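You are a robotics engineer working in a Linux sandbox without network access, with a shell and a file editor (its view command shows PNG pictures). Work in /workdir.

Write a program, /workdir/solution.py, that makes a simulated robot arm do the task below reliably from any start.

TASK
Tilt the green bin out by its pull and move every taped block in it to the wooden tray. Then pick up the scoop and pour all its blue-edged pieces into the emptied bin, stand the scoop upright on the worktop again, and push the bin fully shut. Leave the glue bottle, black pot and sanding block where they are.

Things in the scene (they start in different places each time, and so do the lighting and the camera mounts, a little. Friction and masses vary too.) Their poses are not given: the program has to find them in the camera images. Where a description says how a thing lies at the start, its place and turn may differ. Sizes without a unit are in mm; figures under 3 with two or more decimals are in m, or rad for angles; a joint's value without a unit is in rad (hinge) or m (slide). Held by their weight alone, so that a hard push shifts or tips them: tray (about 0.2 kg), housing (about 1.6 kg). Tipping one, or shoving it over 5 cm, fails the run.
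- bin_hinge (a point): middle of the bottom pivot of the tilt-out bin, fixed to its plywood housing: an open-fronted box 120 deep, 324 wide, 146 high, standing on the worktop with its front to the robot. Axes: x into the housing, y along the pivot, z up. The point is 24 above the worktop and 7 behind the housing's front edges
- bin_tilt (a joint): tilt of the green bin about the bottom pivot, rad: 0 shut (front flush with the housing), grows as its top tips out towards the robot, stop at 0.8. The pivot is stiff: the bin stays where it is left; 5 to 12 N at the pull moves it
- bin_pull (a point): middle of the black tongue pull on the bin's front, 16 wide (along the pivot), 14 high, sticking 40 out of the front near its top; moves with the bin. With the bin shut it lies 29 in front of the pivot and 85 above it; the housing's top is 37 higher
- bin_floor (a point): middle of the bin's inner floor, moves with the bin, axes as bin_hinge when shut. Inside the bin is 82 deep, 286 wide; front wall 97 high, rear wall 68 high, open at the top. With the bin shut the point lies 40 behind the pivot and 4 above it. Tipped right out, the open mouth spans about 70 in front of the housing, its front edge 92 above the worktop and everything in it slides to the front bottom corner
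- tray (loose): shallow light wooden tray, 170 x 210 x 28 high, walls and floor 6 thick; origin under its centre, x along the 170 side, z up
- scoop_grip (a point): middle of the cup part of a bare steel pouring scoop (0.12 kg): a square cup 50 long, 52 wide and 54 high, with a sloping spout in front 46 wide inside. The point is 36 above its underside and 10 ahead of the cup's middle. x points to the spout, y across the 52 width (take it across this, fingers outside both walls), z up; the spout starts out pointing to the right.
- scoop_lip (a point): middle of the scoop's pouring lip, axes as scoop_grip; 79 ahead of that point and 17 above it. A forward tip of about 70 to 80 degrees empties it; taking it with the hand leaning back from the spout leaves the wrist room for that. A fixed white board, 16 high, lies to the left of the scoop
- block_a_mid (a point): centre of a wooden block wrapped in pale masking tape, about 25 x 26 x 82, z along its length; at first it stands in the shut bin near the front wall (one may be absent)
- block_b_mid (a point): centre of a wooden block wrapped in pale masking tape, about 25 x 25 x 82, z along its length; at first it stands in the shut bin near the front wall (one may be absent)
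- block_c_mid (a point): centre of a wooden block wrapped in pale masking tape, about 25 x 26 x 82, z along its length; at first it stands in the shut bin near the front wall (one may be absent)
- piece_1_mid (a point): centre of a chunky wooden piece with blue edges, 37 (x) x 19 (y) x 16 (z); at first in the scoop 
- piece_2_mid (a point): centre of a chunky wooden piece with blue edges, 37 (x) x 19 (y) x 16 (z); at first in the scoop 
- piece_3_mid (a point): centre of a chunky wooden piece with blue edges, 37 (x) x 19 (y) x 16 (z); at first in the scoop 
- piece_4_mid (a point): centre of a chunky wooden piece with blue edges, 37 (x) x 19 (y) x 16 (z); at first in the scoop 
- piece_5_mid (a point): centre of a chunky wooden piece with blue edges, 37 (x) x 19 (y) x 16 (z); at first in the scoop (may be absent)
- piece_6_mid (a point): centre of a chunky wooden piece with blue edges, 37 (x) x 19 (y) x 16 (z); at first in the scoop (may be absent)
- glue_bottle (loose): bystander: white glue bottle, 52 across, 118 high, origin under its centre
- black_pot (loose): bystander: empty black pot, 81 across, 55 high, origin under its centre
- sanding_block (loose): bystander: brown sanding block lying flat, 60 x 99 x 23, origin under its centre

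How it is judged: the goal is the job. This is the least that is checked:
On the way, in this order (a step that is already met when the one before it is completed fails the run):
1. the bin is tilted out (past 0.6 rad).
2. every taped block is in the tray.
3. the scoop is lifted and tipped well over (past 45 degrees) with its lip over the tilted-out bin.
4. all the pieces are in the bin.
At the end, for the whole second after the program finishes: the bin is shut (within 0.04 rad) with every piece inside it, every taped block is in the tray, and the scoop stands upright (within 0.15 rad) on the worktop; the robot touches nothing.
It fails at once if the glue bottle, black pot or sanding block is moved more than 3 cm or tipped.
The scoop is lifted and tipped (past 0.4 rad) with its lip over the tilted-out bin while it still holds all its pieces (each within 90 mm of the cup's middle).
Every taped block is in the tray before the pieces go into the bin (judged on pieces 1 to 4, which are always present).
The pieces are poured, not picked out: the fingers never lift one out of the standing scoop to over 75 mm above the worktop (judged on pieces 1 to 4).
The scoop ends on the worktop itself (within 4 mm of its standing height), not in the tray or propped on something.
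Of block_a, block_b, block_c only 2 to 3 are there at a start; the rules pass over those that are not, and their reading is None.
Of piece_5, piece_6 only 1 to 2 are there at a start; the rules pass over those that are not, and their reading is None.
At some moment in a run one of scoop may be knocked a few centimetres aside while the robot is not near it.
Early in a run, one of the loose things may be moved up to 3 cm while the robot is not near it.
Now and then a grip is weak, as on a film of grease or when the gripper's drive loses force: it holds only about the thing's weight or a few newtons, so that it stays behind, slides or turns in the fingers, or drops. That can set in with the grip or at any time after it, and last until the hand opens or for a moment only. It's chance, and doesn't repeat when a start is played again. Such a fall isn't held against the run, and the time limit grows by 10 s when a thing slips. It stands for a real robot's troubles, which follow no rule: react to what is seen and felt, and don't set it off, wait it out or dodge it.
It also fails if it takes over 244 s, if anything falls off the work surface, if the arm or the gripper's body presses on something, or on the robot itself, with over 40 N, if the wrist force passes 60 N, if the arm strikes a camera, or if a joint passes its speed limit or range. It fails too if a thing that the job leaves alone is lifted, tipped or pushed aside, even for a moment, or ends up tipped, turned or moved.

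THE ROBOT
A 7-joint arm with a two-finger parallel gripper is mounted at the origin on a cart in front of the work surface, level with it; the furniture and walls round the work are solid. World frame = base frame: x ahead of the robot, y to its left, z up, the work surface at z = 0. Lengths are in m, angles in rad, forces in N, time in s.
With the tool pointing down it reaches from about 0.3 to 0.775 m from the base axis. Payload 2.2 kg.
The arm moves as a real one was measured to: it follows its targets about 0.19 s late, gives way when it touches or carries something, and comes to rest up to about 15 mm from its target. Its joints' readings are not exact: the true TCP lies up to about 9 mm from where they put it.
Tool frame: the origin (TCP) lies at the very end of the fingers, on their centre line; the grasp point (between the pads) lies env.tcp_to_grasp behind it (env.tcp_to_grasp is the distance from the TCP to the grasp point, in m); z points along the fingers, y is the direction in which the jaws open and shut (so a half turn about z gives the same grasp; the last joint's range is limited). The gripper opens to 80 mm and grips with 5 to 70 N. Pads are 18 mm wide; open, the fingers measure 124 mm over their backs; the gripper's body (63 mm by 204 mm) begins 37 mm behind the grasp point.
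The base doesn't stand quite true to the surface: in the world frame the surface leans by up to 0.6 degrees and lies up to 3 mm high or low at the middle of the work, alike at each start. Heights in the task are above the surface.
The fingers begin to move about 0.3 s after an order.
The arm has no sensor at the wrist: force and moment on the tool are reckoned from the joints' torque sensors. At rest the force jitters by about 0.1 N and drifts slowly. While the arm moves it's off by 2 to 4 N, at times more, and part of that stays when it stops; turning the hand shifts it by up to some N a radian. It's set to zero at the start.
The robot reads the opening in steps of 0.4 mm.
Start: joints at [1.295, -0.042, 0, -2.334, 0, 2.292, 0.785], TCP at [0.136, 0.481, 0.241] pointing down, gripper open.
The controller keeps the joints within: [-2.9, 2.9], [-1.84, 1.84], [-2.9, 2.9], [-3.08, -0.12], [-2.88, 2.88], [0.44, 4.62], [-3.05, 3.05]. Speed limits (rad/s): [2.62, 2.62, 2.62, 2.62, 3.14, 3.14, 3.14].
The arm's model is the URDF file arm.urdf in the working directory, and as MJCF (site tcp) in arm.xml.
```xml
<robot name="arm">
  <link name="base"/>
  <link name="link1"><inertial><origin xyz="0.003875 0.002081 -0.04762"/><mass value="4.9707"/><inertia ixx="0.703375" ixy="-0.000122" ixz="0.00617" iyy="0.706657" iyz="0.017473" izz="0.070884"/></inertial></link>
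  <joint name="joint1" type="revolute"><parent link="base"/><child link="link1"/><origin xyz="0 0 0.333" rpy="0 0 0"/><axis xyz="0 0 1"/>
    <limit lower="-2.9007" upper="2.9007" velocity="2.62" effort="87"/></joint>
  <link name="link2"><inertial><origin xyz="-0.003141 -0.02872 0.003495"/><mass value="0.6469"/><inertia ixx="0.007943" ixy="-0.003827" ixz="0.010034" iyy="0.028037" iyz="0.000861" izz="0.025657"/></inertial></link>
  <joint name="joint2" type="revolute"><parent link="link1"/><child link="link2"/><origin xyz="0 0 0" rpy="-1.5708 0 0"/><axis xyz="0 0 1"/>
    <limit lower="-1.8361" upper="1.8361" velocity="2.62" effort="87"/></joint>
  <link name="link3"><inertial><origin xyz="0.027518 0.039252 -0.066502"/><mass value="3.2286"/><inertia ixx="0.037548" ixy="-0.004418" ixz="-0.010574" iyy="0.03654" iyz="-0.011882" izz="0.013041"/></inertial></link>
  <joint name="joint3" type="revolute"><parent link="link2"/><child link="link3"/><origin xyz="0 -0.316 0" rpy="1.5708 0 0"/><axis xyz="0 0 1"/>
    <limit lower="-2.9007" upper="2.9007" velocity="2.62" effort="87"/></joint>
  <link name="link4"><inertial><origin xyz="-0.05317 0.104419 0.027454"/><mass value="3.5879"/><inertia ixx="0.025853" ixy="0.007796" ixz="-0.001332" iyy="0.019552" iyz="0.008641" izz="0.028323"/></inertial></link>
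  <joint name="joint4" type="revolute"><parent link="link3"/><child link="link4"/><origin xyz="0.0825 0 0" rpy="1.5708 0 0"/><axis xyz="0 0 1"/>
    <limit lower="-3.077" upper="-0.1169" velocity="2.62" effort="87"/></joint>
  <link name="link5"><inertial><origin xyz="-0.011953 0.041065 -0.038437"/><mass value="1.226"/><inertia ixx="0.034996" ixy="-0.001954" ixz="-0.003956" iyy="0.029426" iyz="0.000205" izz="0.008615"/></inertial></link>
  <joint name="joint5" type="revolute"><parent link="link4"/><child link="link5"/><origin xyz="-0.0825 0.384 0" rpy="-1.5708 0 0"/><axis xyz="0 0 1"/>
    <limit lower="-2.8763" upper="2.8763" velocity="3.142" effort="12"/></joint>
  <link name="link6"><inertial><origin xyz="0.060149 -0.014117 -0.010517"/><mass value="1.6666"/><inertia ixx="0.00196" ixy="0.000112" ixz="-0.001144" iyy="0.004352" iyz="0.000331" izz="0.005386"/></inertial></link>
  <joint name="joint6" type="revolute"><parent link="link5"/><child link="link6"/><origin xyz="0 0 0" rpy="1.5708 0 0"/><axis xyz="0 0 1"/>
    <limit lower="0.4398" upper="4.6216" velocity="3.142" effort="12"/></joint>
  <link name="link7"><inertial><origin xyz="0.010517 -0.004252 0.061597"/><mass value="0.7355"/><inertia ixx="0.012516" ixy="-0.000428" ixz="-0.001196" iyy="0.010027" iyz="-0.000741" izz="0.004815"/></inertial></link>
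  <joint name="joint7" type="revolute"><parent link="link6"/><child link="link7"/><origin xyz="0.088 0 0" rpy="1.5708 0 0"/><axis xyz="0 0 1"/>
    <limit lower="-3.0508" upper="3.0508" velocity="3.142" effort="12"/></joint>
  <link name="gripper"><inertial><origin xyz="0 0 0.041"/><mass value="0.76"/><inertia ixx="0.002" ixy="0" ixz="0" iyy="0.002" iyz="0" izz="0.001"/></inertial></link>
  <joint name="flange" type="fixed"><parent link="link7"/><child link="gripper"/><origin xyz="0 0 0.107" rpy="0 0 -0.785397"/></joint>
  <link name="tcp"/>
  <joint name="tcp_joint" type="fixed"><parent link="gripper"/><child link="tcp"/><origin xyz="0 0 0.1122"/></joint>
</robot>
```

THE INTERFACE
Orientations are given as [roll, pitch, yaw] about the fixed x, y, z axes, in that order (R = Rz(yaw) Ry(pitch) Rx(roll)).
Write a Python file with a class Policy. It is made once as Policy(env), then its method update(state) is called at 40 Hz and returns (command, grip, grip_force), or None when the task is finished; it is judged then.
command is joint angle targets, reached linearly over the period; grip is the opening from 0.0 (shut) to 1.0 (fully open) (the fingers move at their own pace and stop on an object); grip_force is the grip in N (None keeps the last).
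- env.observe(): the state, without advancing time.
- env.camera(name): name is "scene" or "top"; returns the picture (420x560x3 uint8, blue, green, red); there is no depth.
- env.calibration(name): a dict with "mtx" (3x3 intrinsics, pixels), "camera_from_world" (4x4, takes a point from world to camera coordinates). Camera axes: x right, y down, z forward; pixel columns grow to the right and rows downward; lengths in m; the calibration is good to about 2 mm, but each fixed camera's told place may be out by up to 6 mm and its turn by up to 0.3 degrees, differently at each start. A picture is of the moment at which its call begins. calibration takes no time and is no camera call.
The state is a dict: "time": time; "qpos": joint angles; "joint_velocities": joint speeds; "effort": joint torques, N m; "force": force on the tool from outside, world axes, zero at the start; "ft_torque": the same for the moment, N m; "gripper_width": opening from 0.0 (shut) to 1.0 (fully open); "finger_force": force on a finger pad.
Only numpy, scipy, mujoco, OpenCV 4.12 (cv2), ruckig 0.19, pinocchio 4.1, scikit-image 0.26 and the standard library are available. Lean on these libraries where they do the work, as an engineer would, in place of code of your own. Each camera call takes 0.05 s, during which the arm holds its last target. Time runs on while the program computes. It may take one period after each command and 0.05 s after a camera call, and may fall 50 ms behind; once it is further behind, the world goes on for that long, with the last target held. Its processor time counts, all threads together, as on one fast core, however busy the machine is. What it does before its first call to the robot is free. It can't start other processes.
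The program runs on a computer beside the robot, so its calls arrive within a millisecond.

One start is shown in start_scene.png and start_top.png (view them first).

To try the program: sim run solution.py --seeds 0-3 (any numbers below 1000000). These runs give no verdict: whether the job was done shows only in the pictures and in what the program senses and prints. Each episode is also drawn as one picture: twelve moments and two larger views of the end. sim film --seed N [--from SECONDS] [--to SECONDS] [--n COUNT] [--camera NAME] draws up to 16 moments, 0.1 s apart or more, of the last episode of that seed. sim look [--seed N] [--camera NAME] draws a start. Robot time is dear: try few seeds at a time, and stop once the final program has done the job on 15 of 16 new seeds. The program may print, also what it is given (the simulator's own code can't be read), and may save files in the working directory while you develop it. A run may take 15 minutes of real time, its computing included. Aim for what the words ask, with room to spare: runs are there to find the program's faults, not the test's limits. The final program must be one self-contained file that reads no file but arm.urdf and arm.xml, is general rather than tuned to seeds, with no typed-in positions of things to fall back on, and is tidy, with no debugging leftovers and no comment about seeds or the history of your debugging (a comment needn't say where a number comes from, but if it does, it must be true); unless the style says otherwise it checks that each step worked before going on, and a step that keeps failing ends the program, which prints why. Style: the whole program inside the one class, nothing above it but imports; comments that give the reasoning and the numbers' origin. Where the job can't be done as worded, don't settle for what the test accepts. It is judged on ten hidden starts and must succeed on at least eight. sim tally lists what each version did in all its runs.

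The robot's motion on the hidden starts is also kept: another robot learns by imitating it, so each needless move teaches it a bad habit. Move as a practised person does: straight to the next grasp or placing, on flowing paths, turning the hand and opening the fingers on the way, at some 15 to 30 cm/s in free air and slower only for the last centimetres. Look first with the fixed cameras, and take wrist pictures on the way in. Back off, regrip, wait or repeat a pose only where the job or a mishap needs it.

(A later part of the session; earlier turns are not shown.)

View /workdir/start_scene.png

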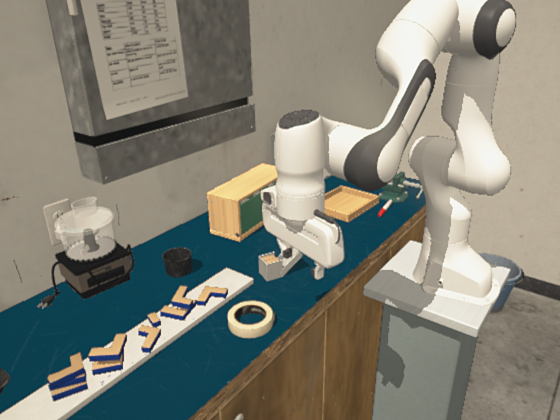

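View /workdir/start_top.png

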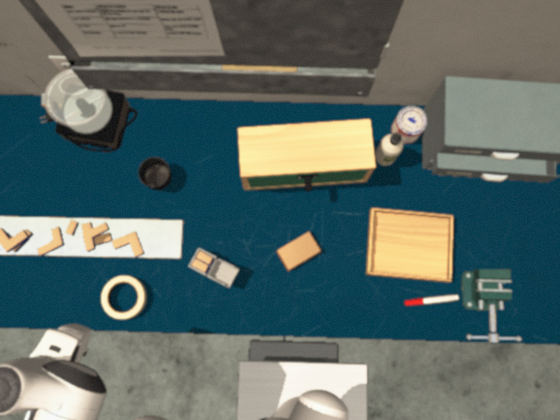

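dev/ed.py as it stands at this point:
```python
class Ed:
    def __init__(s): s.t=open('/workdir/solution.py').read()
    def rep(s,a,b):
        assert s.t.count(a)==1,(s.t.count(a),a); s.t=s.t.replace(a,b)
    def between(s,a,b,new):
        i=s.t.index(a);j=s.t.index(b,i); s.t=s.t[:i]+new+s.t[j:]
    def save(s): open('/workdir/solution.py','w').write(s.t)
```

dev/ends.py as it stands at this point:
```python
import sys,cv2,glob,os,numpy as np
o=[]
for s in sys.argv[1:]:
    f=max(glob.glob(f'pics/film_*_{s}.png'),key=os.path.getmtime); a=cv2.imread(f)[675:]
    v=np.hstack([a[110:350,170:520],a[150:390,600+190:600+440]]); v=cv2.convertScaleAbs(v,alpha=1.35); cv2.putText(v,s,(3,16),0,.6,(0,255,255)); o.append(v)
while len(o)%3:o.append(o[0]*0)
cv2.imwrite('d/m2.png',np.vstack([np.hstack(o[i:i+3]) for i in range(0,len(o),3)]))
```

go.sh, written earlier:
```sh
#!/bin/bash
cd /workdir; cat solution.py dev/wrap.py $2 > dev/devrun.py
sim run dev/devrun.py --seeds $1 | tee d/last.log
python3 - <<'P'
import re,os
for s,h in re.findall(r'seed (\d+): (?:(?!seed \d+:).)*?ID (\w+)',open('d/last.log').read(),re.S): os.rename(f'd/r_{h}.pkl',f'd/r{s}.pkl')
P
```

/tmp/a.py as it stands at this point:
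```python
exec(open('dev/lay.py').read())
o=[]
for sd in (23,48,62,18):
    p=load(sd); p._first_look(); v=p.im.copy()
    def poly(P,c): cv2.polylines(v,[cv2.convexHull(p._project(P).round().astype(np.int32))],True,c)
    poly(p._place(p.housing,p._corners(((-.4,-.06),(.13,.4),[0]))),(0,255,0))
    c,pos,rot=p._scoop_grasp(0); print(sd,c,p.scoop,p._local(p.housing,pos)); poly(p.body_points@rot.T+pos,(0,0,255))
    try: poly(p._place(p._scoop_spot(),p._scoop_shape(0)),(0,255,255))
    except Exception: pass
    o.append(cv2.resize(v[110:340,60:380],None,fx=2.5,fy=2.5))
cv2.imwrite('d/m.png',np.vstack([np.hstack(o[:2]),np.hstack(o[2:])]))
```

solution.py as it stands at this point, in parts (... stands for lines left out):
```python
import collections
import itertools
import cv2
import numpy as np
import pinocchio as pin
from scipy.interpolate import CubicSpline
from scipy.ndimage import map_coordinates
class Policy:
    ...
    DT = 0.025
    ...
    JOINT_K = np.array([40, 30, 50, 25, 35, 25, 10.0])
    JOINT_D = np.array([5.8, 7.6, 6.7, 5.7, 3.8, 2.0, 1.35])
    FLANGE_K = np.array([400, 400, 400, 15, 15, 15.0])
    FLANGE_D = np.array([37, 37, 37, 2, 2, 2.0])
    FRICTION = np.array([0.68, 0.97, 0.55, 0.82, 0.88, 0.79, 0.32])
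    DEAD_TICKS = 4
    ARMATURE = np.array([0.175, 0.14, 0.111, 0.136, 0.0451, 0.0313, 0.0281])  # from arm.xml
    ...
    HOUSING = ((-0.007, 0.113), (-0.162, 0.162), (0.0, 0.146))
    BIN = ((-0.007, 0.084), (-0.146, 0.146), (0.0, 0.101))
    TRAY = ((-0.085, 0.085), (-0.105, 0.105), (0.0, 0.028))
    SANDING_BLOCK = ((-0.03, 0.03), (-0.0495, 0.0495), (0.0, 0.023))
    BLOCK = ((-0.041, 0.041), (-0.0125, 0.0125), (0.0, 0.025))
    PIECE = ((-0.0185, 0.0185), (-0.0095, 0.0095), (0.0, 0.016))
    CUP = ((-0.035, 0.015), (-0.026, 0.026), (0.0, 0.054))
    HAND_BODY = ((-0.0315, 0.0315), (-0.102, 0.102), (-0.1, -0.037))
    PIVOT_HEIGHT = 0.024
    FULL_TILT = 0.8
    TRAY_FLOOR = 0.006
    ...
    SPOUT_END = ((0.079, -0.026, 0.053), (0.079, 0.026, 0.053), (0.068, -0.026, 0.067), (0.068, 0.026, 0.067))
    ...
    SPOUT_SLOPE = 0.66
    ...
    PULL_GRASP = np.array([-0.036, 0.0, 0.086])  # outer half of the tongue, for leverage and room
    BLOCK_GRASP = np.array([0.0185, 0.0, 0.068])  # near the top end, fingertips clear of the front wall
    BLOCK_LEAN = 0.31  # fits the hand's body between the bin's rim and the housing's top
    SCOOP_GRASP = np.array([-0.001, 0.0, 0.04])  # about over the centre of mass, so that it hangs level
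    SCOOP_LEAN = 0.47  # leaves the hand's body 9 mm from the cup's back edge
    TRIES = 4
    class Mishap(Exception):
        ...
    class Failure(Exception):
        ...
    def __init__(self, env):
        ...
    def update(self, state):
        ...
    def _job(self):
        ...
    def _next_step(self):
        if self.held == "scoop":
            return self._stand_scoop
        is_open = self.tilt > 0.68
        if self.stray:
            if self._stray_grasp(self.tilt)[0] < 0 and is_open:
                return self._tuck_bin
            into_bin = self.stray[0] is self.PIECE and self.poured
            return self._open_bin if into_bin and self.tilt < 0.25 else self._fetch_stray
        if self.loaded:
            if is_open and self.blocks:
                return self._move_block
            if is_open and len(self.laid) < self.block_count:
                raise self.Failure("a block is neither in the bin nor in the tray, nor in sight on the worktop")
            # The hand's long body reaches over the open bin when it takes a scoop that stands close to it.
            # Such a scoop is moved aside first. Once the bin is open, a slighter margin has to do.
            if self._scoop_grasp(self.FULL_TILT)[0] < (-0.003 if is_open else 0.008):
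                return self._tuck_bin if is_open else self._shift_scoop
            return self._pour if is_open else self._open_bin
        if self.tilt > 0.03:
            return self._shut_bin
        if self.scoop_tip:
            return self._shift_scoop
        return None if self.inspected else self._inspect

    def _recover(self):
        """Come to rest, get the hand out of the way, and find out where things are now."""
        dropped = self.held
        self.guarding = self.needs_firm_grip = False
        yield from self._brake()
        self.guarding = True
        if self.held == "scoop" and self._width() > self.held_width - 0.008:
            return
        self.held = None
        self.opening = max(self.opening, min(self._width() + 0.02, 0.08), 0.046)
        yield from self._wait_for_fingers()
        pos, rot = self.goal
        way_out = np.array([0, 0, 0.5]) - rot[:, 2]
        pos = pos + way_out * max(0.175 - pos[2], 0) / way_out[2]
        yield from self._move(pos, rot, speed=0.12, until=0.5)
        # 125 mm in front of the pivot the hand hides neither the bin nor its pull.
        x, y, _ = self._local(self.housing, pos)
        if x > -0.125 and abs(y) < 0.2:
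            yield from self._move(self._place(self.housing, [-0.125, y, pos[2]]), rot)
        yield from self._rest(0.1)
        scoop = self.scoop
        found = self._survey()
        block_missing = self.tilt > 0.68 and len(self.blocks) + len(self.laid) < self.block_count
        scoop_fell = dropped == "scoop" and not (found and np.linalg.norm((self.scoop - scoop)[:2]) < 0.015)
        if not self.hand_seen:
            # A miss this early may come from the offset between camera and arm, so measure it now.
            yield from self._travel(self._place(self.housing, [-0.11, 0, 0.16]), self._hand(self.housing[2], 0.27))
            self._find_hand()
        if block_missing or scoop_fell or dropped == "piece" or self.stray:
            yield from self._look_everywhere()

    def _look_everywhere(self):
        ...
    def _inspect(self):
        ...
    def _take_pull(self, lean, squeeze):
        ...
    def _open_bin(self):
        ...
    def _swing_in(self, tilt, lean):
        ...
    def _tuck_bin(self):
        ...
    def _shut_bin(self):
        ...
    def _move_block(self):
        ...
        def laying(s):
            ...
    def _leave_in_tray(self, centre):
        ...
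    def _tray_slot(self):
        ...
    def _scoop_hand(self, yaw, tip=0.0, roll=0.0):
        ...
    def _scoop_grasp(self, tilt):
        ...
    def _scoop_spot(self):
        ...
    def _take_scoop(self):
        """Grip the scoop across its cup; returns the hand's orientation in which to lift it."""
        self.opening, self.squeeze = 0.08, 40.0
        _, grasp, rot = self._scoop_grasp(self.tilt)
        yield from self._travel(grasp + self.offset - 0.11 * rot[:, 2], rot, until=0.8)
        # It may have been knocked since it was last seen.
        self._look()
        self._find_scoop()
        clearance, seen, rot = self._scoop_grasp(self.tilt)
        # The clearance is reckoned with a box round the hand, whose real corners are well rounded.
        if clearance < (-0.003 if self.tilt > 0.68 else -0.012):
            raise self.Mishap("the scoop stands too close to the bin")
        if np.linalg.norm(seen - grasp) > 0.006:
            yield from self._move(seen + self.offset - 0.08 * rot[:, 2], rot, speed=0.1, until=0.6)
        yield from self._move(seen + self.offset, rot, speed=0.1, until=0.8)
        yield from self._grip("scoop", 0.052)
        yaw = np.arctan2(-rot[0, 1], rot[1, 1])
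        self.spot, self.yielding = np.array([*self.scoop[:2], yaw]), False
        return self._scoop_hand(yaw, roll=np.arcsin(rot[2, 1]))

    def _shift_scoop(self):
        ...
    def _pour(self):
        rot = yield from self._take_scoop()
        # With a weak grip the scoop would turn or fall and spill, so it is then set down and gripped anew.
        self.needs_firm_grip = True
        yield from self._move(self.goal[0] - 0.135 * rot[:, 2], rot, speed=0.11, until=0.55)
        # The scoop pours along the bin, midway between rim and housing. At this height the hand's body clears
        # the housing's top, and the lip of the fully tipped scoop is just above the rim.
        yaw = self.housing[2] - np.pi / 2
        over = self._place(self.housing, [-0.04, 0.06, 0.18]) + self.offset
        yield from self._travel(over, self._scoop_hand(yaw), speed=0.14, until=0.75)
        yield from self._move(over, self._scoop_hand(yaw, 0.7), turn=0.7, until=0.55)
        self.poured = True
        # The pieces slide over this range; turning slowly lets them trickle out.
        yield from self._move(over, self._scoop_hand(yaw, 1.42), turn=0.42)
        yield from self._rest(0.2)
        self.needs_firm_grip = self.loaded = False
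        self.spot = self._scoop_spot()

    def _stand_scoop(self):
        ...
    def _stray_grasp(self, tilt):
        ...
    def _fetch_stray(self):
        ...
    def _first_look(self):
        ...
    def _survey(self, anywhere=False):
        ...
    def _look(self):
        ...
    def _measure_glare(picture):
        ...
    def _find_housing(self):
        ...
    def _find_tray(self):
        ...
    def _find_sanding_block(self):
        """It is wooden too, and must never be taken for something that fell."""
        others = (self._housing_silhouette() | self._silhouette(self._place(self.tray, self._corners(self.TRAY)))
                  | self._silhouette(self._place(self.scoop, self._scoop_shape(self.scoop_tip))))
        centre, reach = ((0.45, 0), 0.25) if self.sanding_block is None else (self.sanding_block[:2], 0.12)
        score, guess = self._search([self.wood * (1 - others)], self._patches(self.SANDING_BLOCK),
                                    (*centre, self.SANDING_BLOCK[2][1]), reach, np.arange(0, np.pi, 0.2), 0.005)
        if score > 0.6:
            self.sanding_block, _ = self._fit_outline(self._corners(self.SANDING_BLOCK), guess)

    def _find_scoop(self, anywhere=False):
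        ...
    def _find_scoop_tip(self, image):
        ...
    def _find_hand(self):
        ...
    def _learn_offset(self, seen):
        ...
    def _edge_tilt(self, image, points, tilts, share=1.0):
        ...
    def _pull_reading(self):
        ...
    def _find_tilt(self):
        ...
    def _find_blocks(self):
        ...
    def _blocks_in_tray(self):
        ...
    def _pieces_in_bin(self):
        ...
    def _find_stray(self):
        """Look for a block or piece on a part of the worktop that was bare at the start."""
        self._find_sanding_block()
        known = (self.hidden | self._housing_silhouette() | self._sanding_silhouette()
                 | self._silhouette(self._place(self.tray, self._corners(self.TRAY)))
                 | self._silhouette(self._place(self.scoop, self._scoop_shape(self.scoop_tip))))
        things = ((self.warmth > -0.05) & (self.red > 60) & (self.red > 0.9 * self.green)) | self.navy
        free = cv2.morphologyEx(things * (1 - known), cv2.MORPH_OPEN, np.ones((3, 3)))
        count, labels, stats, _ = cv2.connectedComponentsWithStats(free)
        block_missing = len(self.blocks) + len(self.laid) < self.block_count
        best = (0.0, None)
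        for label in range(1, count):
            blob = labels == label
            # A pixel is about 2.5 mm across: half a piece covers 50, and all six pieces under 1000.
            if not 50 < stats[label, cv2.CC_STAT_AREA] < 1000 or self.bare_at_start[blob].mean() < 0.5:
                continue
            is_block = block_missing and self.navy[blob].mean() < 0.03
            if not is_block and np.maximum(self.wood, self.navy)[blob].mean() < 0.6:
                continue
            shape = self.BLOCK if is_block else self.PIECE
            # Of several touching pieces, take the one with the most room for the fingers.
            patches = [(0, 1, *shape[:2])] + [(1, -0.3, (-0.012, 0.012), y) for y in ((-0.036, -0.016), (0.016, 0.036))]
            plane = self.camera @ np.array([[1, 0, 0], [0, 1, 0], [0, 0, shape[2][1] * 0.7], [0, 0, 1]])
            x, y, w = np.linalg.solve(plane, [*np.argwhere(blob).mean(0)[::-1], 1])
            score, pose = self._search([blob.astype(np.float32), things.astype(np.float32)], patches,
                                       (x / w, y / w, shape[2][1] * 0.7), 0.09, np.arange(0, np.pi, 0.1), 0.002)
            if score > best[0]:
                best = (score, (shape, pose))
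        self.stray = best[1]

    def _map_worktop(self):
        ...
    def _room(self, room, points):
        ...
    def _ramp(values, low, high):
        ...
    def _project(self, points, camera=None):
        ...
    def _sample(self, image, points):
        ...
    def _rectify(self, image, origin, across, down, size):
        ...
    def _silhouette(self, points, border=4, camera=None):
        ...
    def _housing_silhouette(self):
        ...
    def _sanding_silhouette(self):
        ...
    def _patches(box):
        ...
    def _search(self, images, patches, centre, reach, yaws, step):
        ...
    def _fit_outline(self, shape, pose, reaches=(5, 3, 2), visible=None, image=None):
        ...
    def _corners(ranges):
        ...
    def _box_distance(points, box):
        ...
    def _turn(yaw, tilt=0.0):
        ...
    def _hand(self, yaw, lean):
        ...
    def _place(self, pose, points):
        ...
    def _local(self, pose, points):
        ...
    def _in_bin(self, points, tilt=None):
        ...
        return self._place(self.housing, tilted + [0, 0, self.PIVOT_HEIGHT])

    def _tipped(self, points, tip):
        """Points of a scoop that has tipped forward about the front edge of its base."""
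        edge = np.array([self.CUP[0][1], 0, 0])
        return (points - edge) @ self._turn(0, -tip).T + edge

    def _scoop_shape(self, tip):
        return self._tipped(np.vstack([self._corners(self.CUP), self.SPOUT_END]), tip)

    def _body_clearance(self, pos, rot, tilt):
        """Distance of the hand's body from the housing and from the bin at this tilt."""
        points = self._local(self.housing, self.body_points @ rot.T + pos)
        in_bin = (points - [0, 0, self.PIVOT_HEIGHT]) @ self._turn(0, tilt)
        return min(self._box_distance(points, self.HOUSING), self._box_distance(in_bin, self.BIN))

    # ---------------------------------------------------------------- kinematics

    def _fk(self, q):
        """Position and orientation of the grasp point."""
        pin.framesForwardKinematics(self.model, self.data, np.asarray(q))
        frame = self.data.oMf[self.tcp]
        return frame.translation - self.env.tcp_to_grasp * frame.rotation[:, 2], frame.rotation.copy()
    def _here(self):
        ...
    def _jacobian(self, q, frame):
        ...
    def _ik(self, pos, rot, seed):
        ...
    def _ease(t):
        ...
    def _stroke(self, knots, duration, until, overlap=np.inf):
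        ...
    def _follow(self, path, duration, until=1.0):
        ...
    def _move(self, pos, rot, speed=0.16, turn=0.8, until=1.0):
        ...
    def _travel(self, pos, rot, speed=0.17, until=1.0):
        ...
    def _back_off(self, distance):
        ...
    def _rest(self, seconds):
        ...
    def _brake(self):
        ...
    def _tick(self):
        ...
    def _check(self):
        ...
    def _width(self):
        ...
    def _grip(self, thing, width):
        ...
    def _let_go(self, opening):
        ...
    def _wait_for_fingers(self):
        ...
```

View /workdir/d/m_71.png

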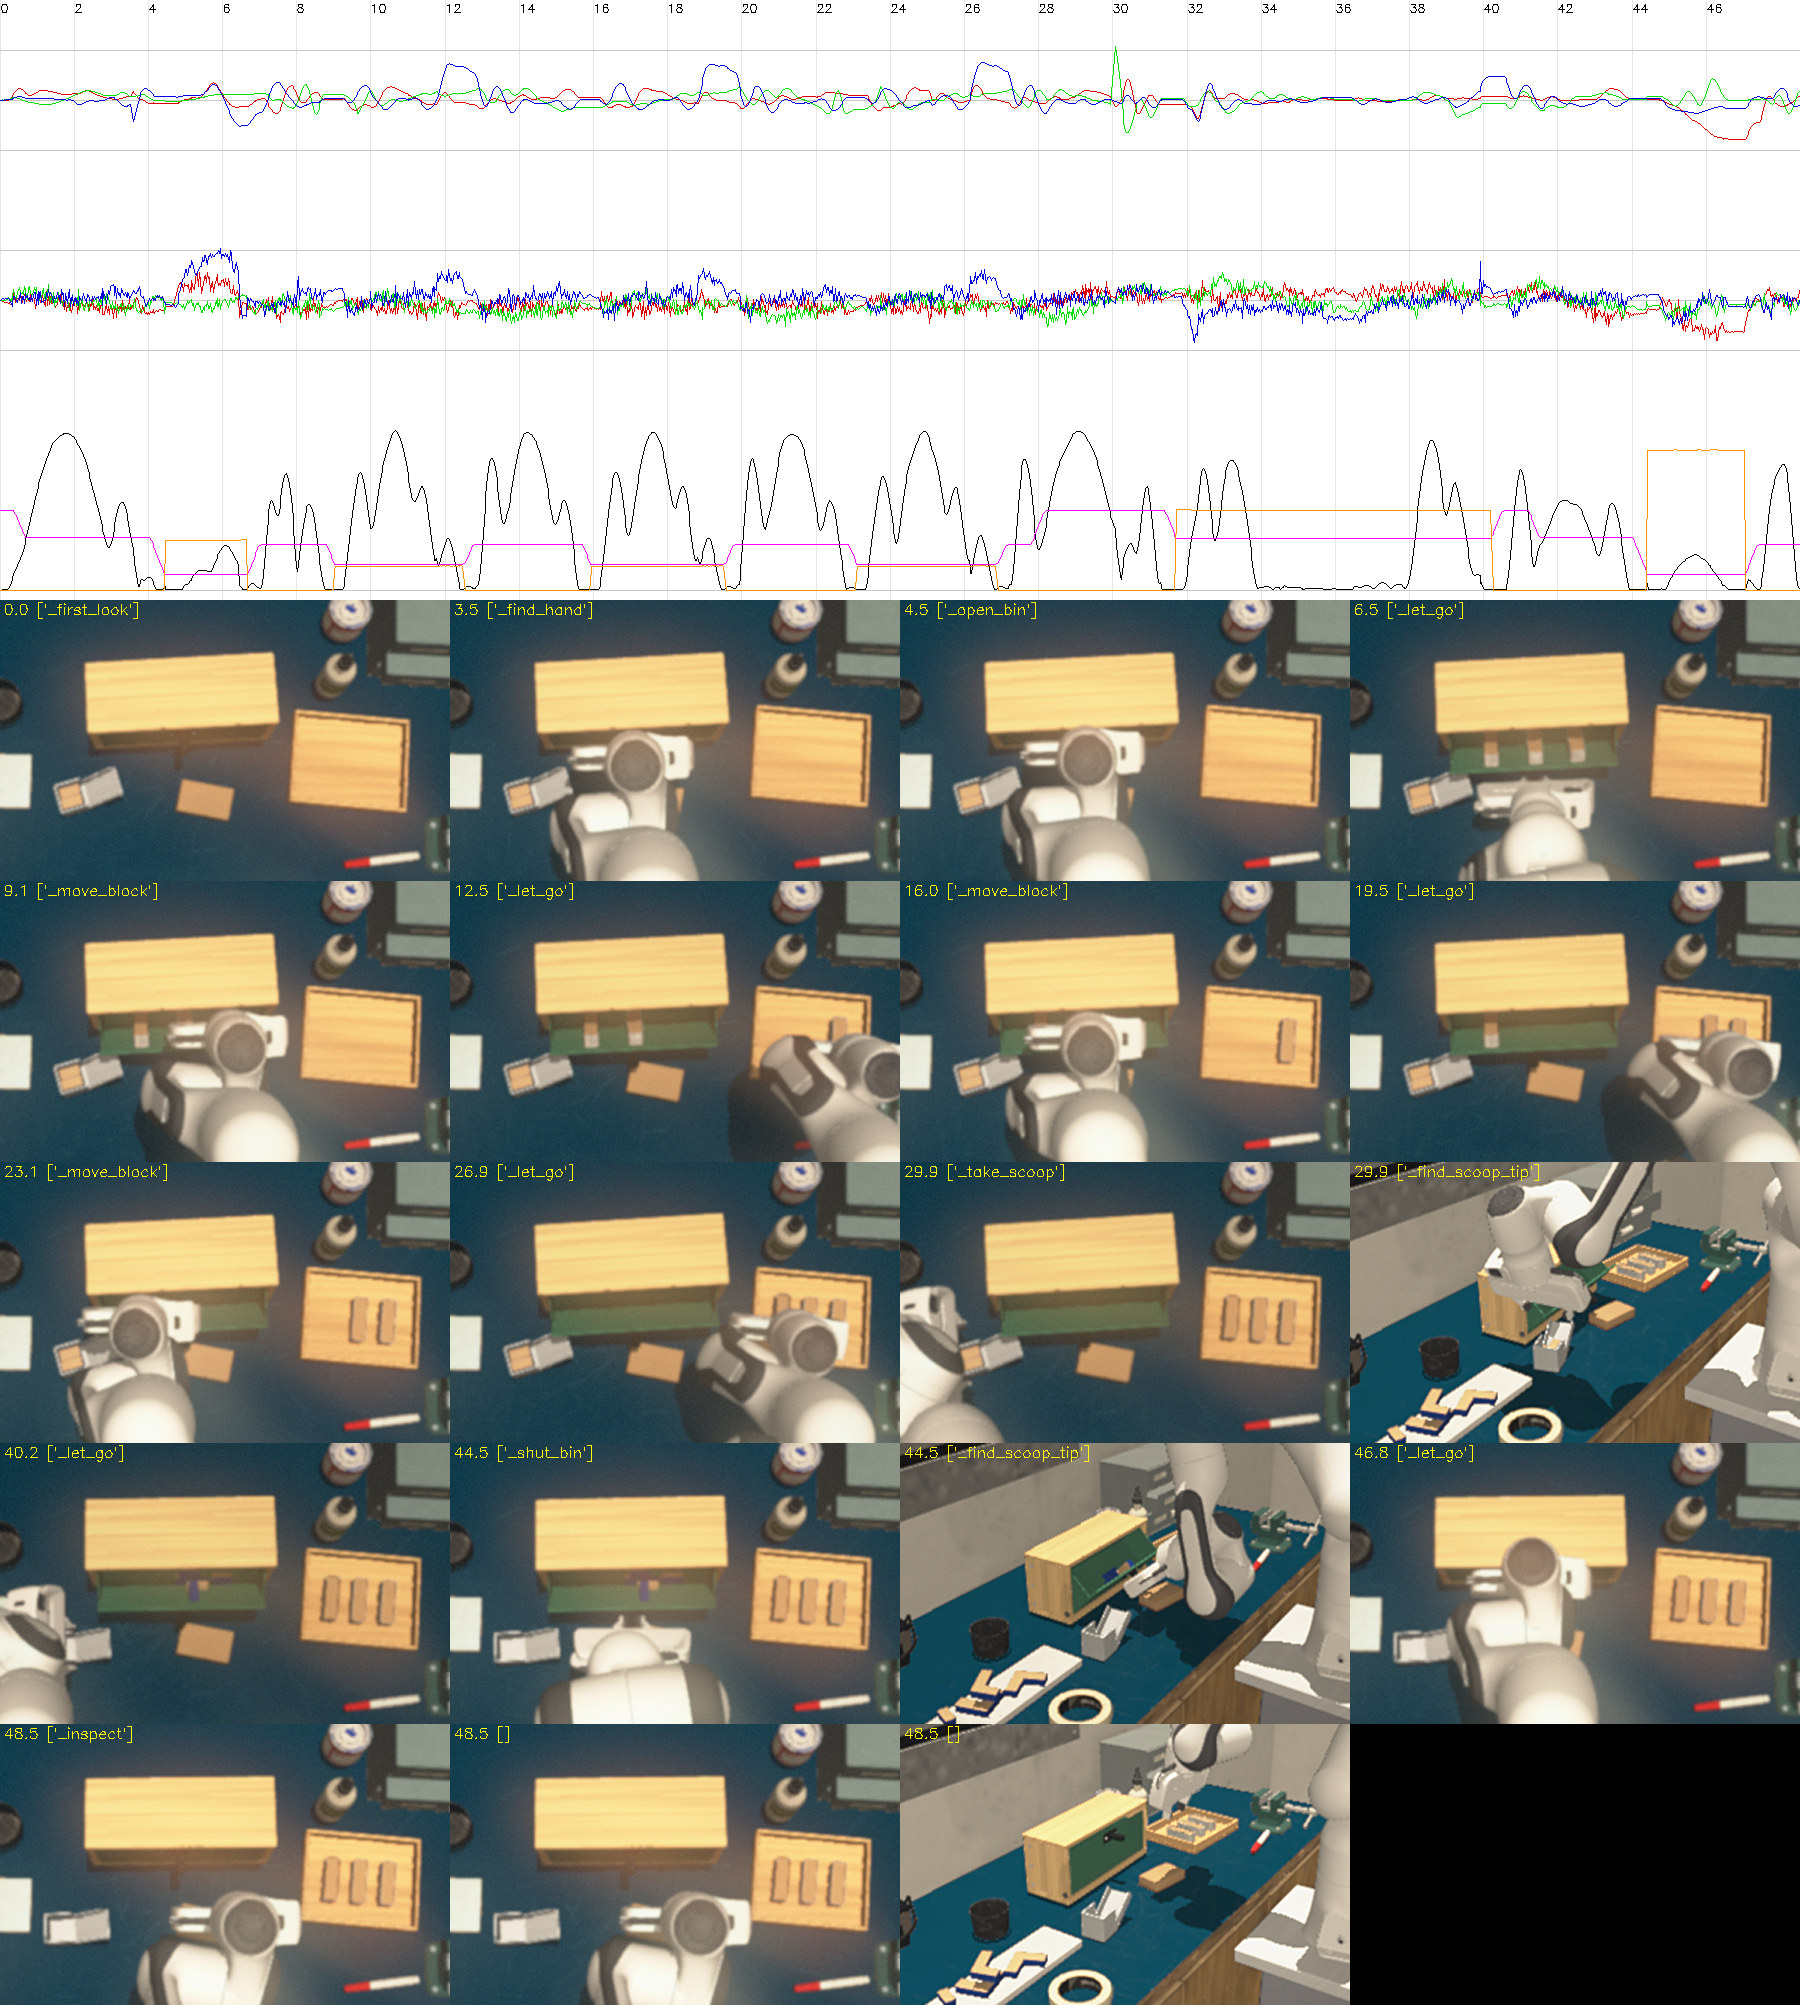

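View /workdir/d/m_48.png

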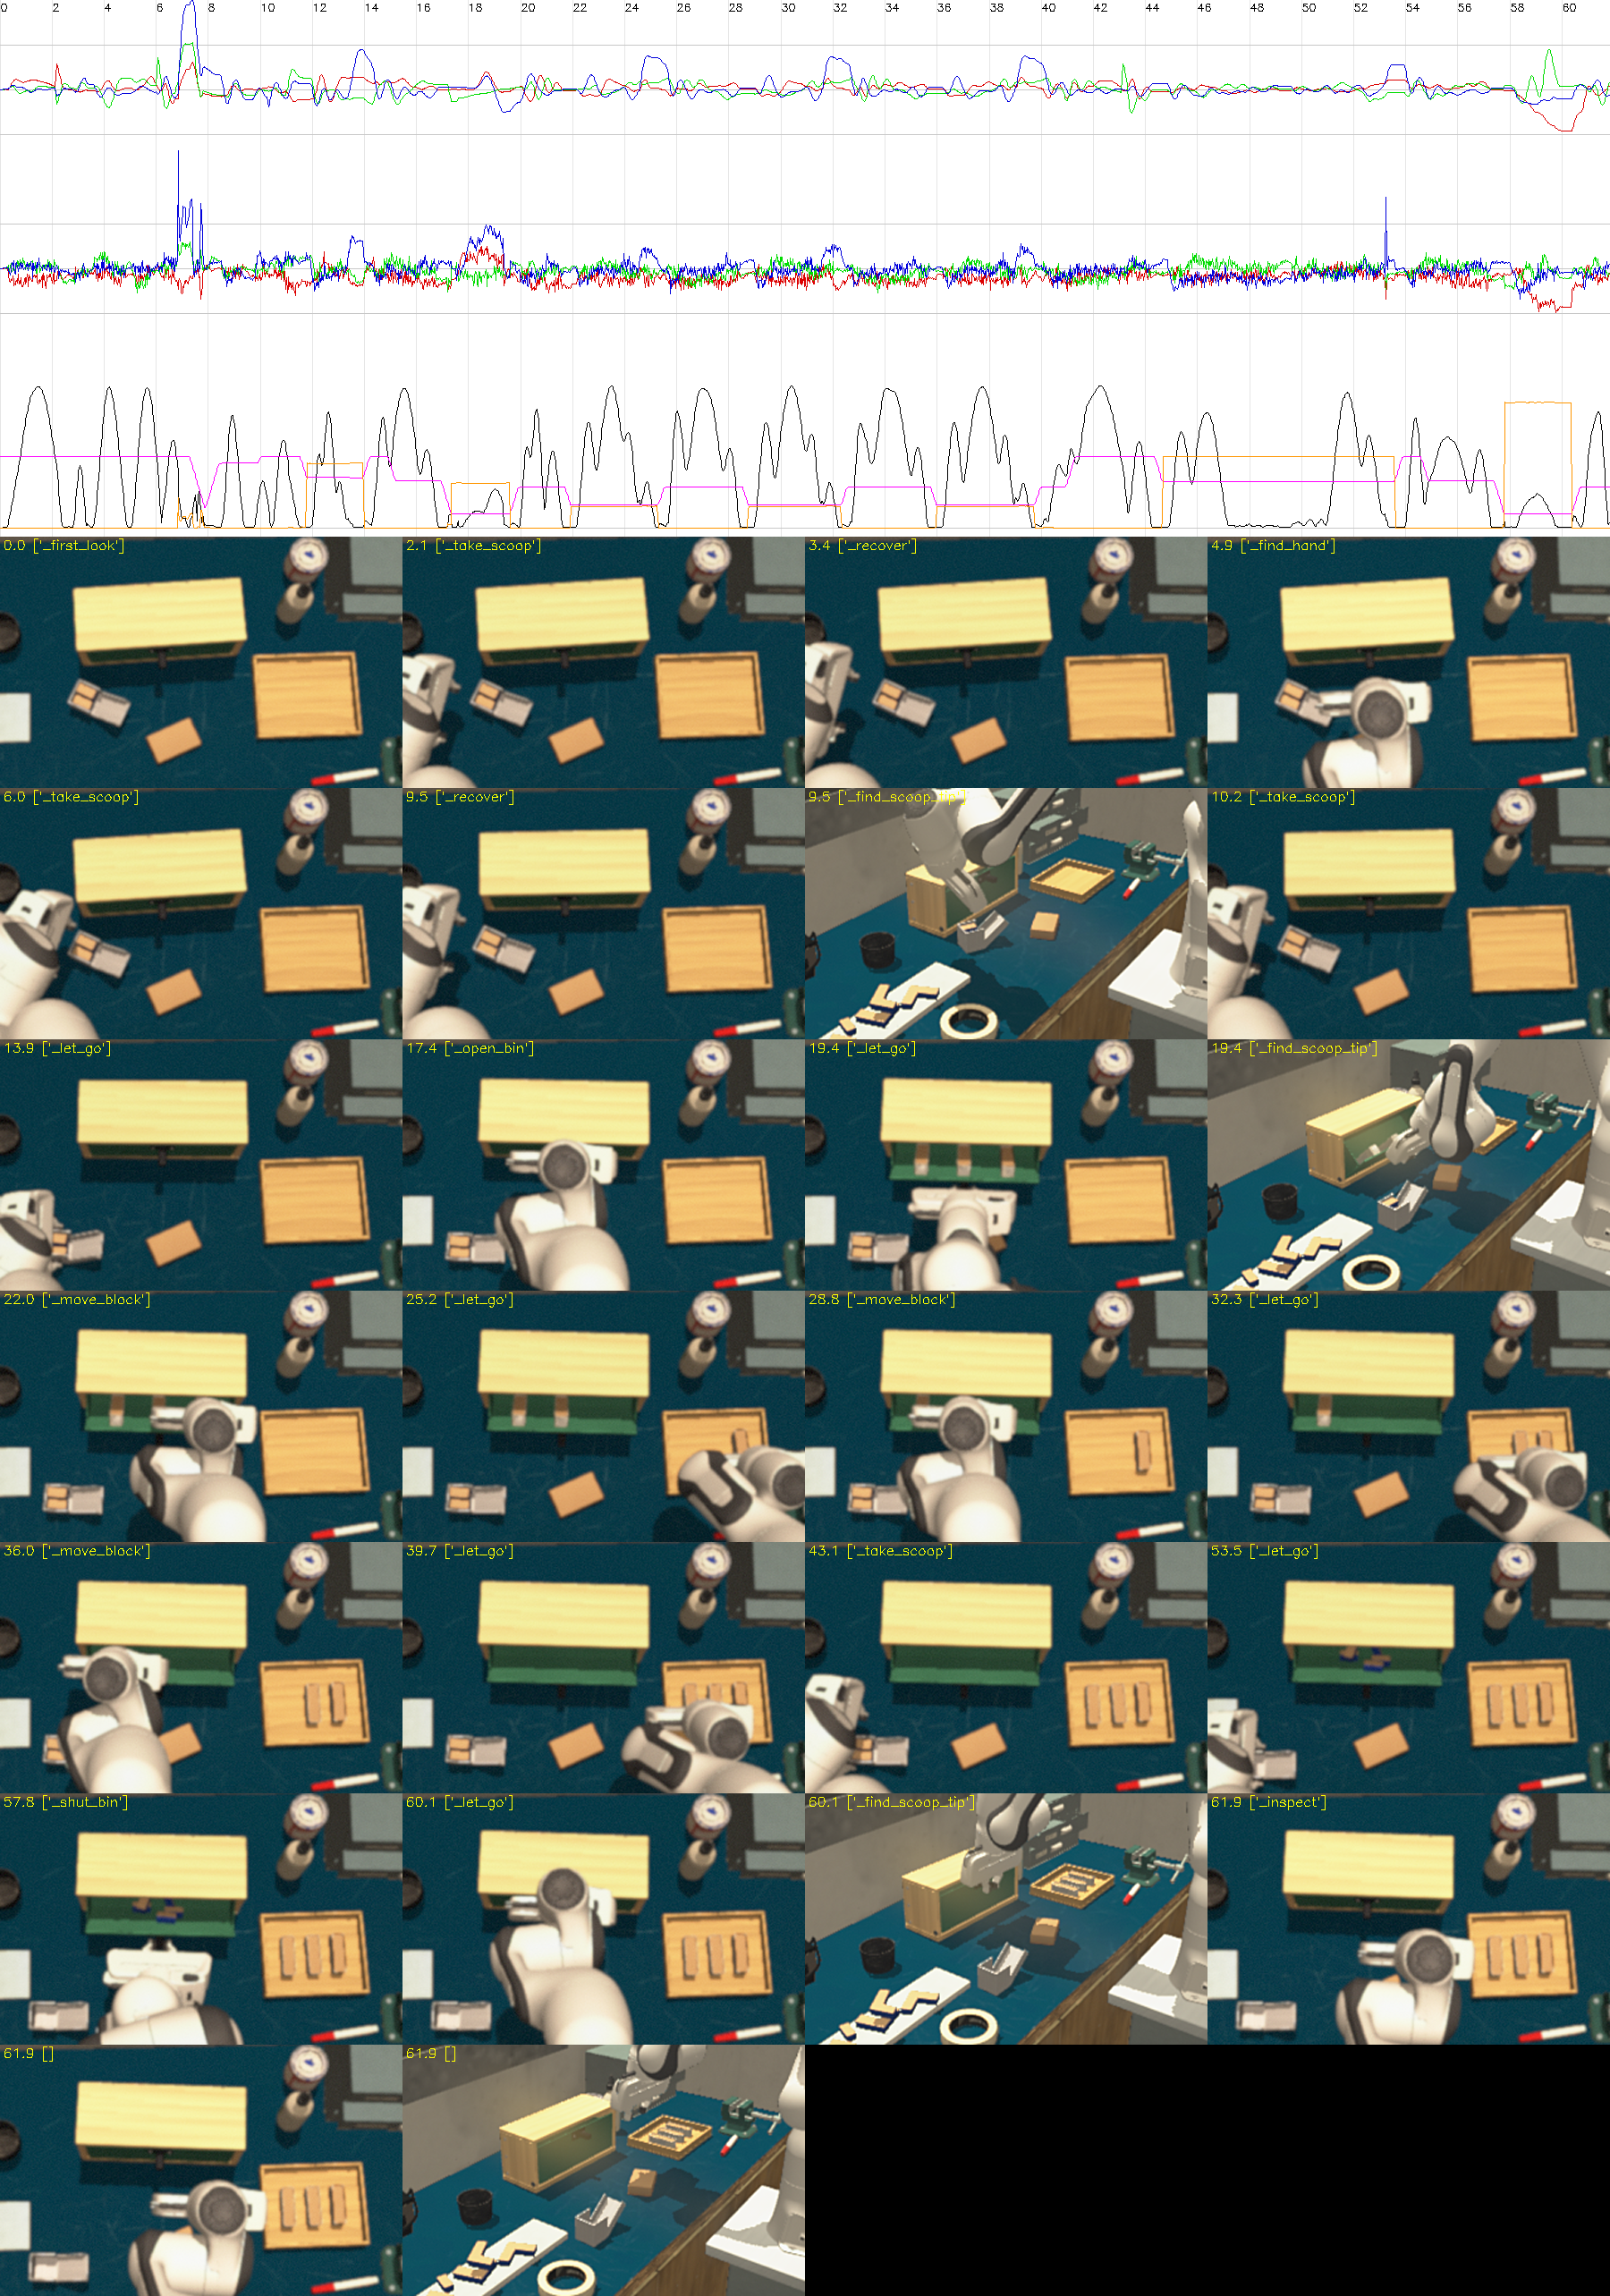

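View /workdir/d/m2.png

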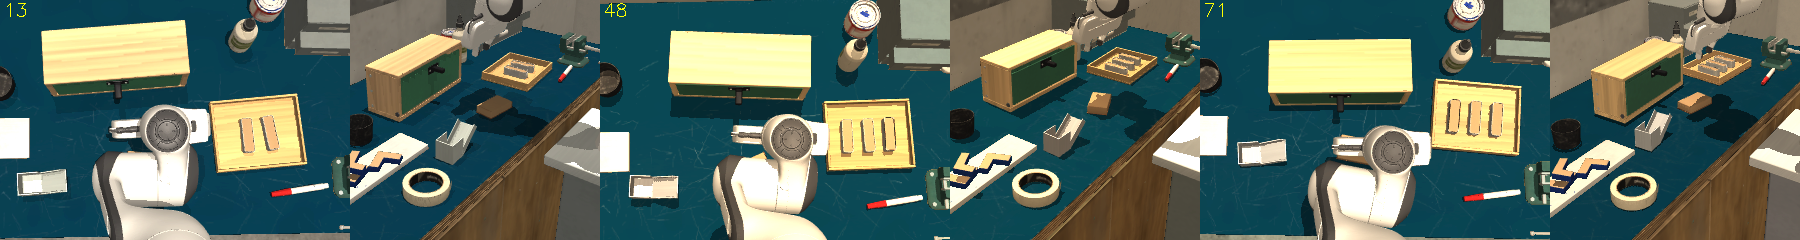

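```bash
cd /workdir && cat > /tmp/e.py <<'E'
import sys; sys.path.insert(0,'dev')
from ed import Ed
e=Ed()
e.between('    def _body_clearance','    # ---------------------------------------------------------------- kinematics','''    def _clearance(self, points, tilt):
        """Distance of these points from the housing and from the bin at this tilt."""
        points = self._local(self.housing, points)
        in_bin = (points - [0, 0, self.PIVOT_HEIGHT]) @ self._turn(0, tilt)
        return min(self._box_distance(points, self.HOUSING), self._box_distance(in_bin, self.BIN))

    def _body_clearance(self, pos, rot, tilt):
        return self._clearance(self.body_points @ rot.T + pos, tilt)

''')
e.rep('''    def _scoop_shape(self, tip):
        return self._tipped(np.vstack([self._corners(self.CUP), self.SPOUT_END]), tip)
''','''    def _scoop_shape(self, tip):
        return self._tipped(np.vstack([self._corners(self.CUP), self.SPOUT_END]), tip)

    def _scoop_points(self):
        return self._place(self.scoop, self._scoop_shape(self.scoop_tip))
''')
e.t=e.t.replace("self._silhouette(self._place(self.scoop, self._scoop_shape(self.scoop_tip))","self._silhouette(self._scoop_points()")
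e.between("            # The hand's long body reaches","            return self._pour if","""            # The hand's long body reaches over the open bin when it takes a scoop that stands close to it.
            # Such a scoop is moved aside first. Once the bin is open, a slighter margin has to do.
            room = self._scoop_grasp(self.FULL_TILT)[0]
            if is_open and room < -0.003:
                return self._tuck_bin
            if not is_open and min(room, self._clearance(self._scoop_points(), self.FULL_TILT)) < 0.008:
                return self._shift_scoop
""")
e.rep('''        self.needs_firm_grip = True
''','''        self.needs_firm_grip = True
        # The open bin's rim stands out 77 mm; a spout that reaches under it is drawn out before it is lifted.
        x, y, _ = self._local(self.housing, self._scoop_points()).T
        under = np.max(x + 0.083, where=y < 0.15, initial=0)
        if under:
            yield from self._move(self.goal[0] + self._turn(self.housing[2]) @ [-under, 0, 0.015], rot, until=0.45)
''')
e.rep("else -0.012):","else -0.02):")
e.rep("- 0.11 * rot[:, 2], rot, until=0.8)","- 0.11 * rot[:, 2], rot, until=0.86)")
e.rep('''        yield from self._brake()
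        self.guarding = True
''','''        if not self.held:
            self.opening = self._width()
        yield from self._brake()
        self.guarding = True
''')
e.save()
E
python3 /tmp/e.py; grep -n "_scoop_points" solution.py; cat > /tmp/a.py <<'E'
exec(open('dev/lay.py').read())
for sd in range(72):
    p=load(sd); p._first_look(); x,y,_=p._local(p.housing,p._scoop_points()).T
    u=np.max(x+.083,where=y<.15,initial=0); c=p._clearance(p._scoop_points(),.8)
    if u or c<.01: print(sd,'under %.0f clr %.0f hand %.0f'%(u*1e3,c*1e3,p._scoop_grasp(.8)[0]*1e3))
E
python3 /tmp/a.py
```

```text
152:            if not is_open and min(room, self._clearance(self._scoop_points(), self.FULL_TILT)) < 0.008:
432:        x, y, _ = self._local(self.housing, self._scoop_points()).T
622:                  | self._silhouette(self._scoop_points()))
767:                 | self._silhouette(self._scoop_points()))
796:        scoop = self._silhouette(self._scoop_points(), 7)
951:    def _scoop_points(self):
23 under 7 clr 25 hand -34
48 under 13 clr 20 hand -25
71 under 28 clr 2 hand 43
```

```bash
cd /workdir && python3 - <<'E'
import sys; sys.path.insert(0,'dev')
from ed import Ed
e=Ed()
e.rep("        # The clearance is reckoned with a box round the hand, whose real corners are well rounded.\n","        # With the bin in, no more room is to be had, so the hand may brush the housing, which slides easily.\n")
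e.save()
E
cat > dev/inj.py <<'E'
_B2=Policy
class Policy(_B2):
    """fault injection: PLAN entries (thing, nth grip of it, delay after grip, kind)"""
    def _grip(s,t,w):
        yield from super()._grip(t,w)
        s.cnt=getattr(s,'cnt',{}); s.cnt[t]=s.cnt.get(t,0)+1
        for th,n,dl,kind in PLAN:
            if th==t and n==s.cnt[t]: s.inj=(s.state['time']+dl,kind,w); s._note('  INJECT',th,dl,kind)
    def update(s,st):
        inj=getattr(s,'inj',None); on=inj and inj[0]<=st['time']<inj[0]+.45
        if on and inj[1]=='weak': st=dict(st,finger_force=2.0)
        r=super().update(st)
        if r and on and inj[1]=='drop': r=(r[0],min(1,(inj[2]+.012)/.08),r[2])
        return r
E
(cat dev/inj.py; echo "PLAN=[('pull',1,0.7,'drop'),('block',1,1.0,'drop'),('scoop',1,1.3,'weak'),('pull',3,0.6,'drop')]") > /tmp/x.py; dev/go.sh 14,15 /tmp/x.py | grep -v drawn; for s in 14 15; do python3 dev/an.py $s | cut -c1-170; cp d/m.png d/m_$s.png; done; python3 dev/ends.py 14 15
```

```text
seed 14: ran (71.73 s, 0.15 s of it while the program computed)
  peaks (forces smoothed over 0.04 s; joint_speed as a share of its limit): {'wrist_N': 10.94, 'joint_speed': 0.61}
  printed:
    6.6 s, open bin: the pull slipped out of the fingers.
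    18.4 s, move block: the block slipped out of the fingers.
    42.3 s, pour: the grip has gone weak.
    Done: blocks in the tray, pieces in the shut bin, scoop upright.
    ID e2fa88
seed 15: ran (89.95 s, 0.25 s of it while the program computed)
  peaks (forces smoothed over 0.04 s; joint_speed as a share of its limit): {'wrist_N': 9.9, 'joint_speed': 0.63}
  printed:
    6.5 s, open bin: the pull slipped out of the fingers.
    17.8 s, move block: the block slipped out of the fingers.
    50.0 s, pour: the grip has gone weak.
    81.2 s, shut bin: the fingers closed to 0 mm, not on the pull.
    86.0 s, shut bin: the fingers closed to 0 mm, not on the pull.
    Stopped: the step 'shut bin' keeps failing.
    ID 1b5032
2 run
0.00 STEP _open_bin
3.93   hand [  5.8 -10.1   0. ]
4.91   grip pull 15.700 25 [-0.9  0.4  0.7]
4.91   INJECT pull 0.700 drop
4.91   offset [ 5.7 -9.   0. ]
9.31   survey H [0.572 0.003 0.09 ] tilt 0.202 T [ 0.452 -0.284  0.09 ] S [ 0.439  0.232 -2.197] 0.000 True loaded True B []
9.31 STEP _open_bin
11.81   grip pull 15.700 25 [0.  0.2 0.8]
11.81   offset [ 5.6 -8.4  0. ]
13.78   survey H [0.572 0.003 0.092] tilt 0.773 T [ 0.452 -0.284  0.09 ] S [ 0.44   0.233 -2.197] 0.000 True loaded True B [-0.078  0.003  0.087]
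14.56 STEP _move_block
16.41   grip block 25.900 12 [-0.2 -0.1  0.2]
16.41   INJECT block 1.000 drop
20.61   survey H [0.572 0.003 0.091] tilt 0.769 T [ 0.452 -0.283  0.087] S [ 0.447  0.205 -1.901] 0.000 True loaded True B [0.003 0.087]
22.31   survey H [0.572 0.003 0.091] tilt 0.769 T [ 0.453 -0.283  0.081] S [ 0.447  0.205 -1.903] 0.000 True loaded True B [0.003 0.087]
22.31   stray None
22.31 STEP _move_block
25.93   grip block 25.200 12 [-0.4 -0.9  0.6]
29.46   survey H [0.572 0.003 0.091] tilt 0.769 T [ 0.453 -0.284  0.085] S [ 0.447  0.205 -1.9  ] 0.000 True loaded True B [0.087]
30.08 STEP _move_block
33.26   grip block 25.500 12 [ 0.1 -1.   0.3]
37.01   survey H [0.572 0.003 0.091] tilt 0.769 T [ 0.453 -0.284  0.085] S [ 0.447  0.205 -1.903] 0.000 True loaded True B []
37.68 STEP _pour
42.16   grip scoop 51.400 40 [-0.3 -0.3  1.1]
42.16   INJECT scoop 1.300 weak
42.83 STEP _stand_scoop
44.11   survey H [0.572 0.003 0.091] tilt 0.768 T [ 0.453 -0.284  0.086] S [ 0.447  0.204 -1.908] 0.000 False loaded True B []
44.81 STEP _pour
47.21   grip scoop 51.400 40 [-0.   0.5  1. ]
51.68 STEP _stand_scoop
55.51   survey H [0.572 0.003 0.091] tilt 0.769 T [ 0.453 -0.284  0.085] S [ 0.436  0.205 -1.479] 0.000 False loaded False B []
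55.78   stray None
56.21 STEP _shut_bin
59.61   grip pull 15.300 70 [0.  1.6 0.5]
59.61   INJECT pull 0.600 drop
61.91   survey H [0.579 0.007 0.074] tilt 0.366 T [ 0.453 -0.284  0.085] S [ 0.436  0.205 -1.487] 0.000 False loaded False B []
62.73 STEP _inspect
63.63   survey H [0.579 0.007 0.073] tilt 0.364 T [ 0.453 -0.282  0.088] S [ 0.436  0.205 -1.499] 0.000 True loaded False B []
63.63 STEP _shut_bin
66.78   grip pull 15.300 70 [-0.5  0.3  0.6]
68.46   survey H [0.582 0.007 0.071] tilt 0.048 T [ 0.453 -0.284  0.086] S [ 0.436  0.205 -1.49 ] 0.000 False loaded False B []
69.28 STEP _inspect
70.18   survey H [0.581 0.007 0.072] tilt -0.001 T [ 0.453 -0.282  0.085] S [ 0.436  0.205 -1.499] 0.000 True loaded False B []
70.18 STEP None
gaps [(np.float64(0.0), np.float64(0.13)), (np.float64(20.6), np.float64(0.12)), (np.float64(22.3), np.float64(0.12)), (np.float64(29.5), np.float64(0.12)), (np.float64(3
0.00 STEP _open_bin
3.85   hand [ 2.5 -2.6  0. ]
4.83   grip pull 15.700 25 [-1.6 -1.   1.5]
4.83   INJECT pull 0.700 drop
4.83   offset [ 2.6 -5.1  0. ]
9.05   survey H [0.61  0.055 0.027] tilt 0.201 T [ 0.482 -0.287  0.132] S [ 0.378  0.244 -1.209] 0.000 False loaded True B []
9.05 STEP _open_bin
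11.25   grip pull 15.700 25 [-0.4  0.1  0.4]
11.25   offset [ 2.6 -4.5  0. ]
13.22   survey H [0.61  0.054 0.029] tilt 0.785 T [ 0.482 -0.287  0.132] S [ 0.378  0.244 -1.209] 0.000 False loaded True B [-0.086  0.004  0.082]
14.00 STEP _move_block
15.82   grip block 25.500 12 [ 0.3 -0.2  0.9]
15.82   INJECT block 1.000 drop
19.82   survey H [0.61  0.054 0.029] tilt 0.779 T [ 0.482 -0.287  0.132] S [ 0.378  0.244 -1.21 ] 0.000 True loaded True B [0.004 0.082]
21.73   survey H [0.61  0.054 0.029] tilt 0.783 T [ 0.482 -0.287  0.132] S [ 0.378  0.244 -1.209] 0.000 True loaded True B [0.004 0.082]
21.73   stray (((-0.041, 0.041), (-0.0125, 0.0125), (0.0, 0.025)), array([ 0.47 , -0.127,  0.1  ]))
21.73 STEP _fetch_stray
25.40   grip block 25.200 20 [-0.7 -0.4  1.4]
28.50   survey H [0.61  0.054 0.029] tilt 0.780 T [ 0.482 -0.287  0.132] S [ 0.327  0.232 -1.88 ] 0.000 True loaded True B [0.004 0.082]
29.30 STEP _move_block
32.35   grip block 25.200 12 [ 0.7 -1.8  1.2]
35.95   survey H [0.61  0.054 0.029] tilt 0.778 T [ 0.482 -0.287  0.132] S [ 0.327  0.232 -1.88 ] 0.000 True loaded True B [0.082]
36.58 STEP _move_block
39.80   grip block 25.500 12 [ 0.7 -1.   1.5]
43.55   survey H [0.61  0.054 0.029] tilt 0.779 T [ 0.484 -0.287  0.128] S [ 0.327  0.232 -1.88 ] 0.000 True loaded True B []
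44.33 STEP _pour
48.67   grip scoop 51.400 40 [-0.2 -0.2  1.1]
48.67   INJECT scoop 1.300 weak
50.50 STEP _stand_scoop
52.85   survey H [0.61  0.054 0.029] tilt 0.779 T [ 0.482 -0.287  0.132] S [ 0.327  0.232 -1.879] 0.000 False loaded True B []
53.55 STEP _pour
55.95   grip scoop 51.400 40 [-0.1  0.4  0.9]
60.75 STEP _stand_scoop
65.03   survey H [0.61  0.054 0.029] tilt 0.778 T [ 0.482 -0.287  0.132] S [ 0.325  0.264 -1.542] 0.000 False loaded False B []
65.30   stray None
65.72 STEP _shut_bin
69.15   grip pull 15.000 70 [-0.5  0.7  0.3]
69.15   INJECT pull 0.600 drop
71.42   survey H [0.623 0.055 0.01 ] tilt 0.444 T [ 0.482 -0.287  0.132] S [ 0.325  0.265 -1.583] 0.000 True loaded False B []
72.25 STEP _inspect
73.15   survey H [0.623 0.055 0.01 ] tilt 0.443 T [ 0.482 -0.287  0.132] S [ 0.325  0.265 -1.575] 0.000 True loaded False B []
73.15 STEP _shut_bin
75.35   grip pull 15.000 70 [ 0.1 -0.4  0.7]
77.15   survey H [0.627 0.056 0.006] tilt 0.367 T [ 0.482 -0.287  0.132] S [ 0.325  0.265 -1.579] 0.000 True loaded False B []
77.97 STEP _inspect
78.88   survey H [0.627 0.056 0.007] tilt 0.364 T [ 0.482 -0.287  0.132] S [ 0.325  0.265 -1.575] 0.000 True loaded False B []
78.88 STEP _shut_bin
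83.62   survey H [0.627 0.056 0.007] tilt 0.361 T [ 0.482 -0.287  0.132] S [ 0.325  0.265 -1.576] 0.000 True loaded False B []
83.62 STEP _shut_bin
88.38   survey H [0.627 0.056 0.007] tilt 0.362 T [ 0.482 -0.287  0.132] S [ 0.325  0.265 -1.576] 0.000 True loaded False B []
88.38 STEP _shut_bin
gaps [(np.float64(0.0), np.float64(0.12)), (np.float64(21.7), np.float64(0.15)), (np.float64(28.5), np.float64(0.12)), (np.float64(54.2), np.float64(0.12)), (np.float64(7
```

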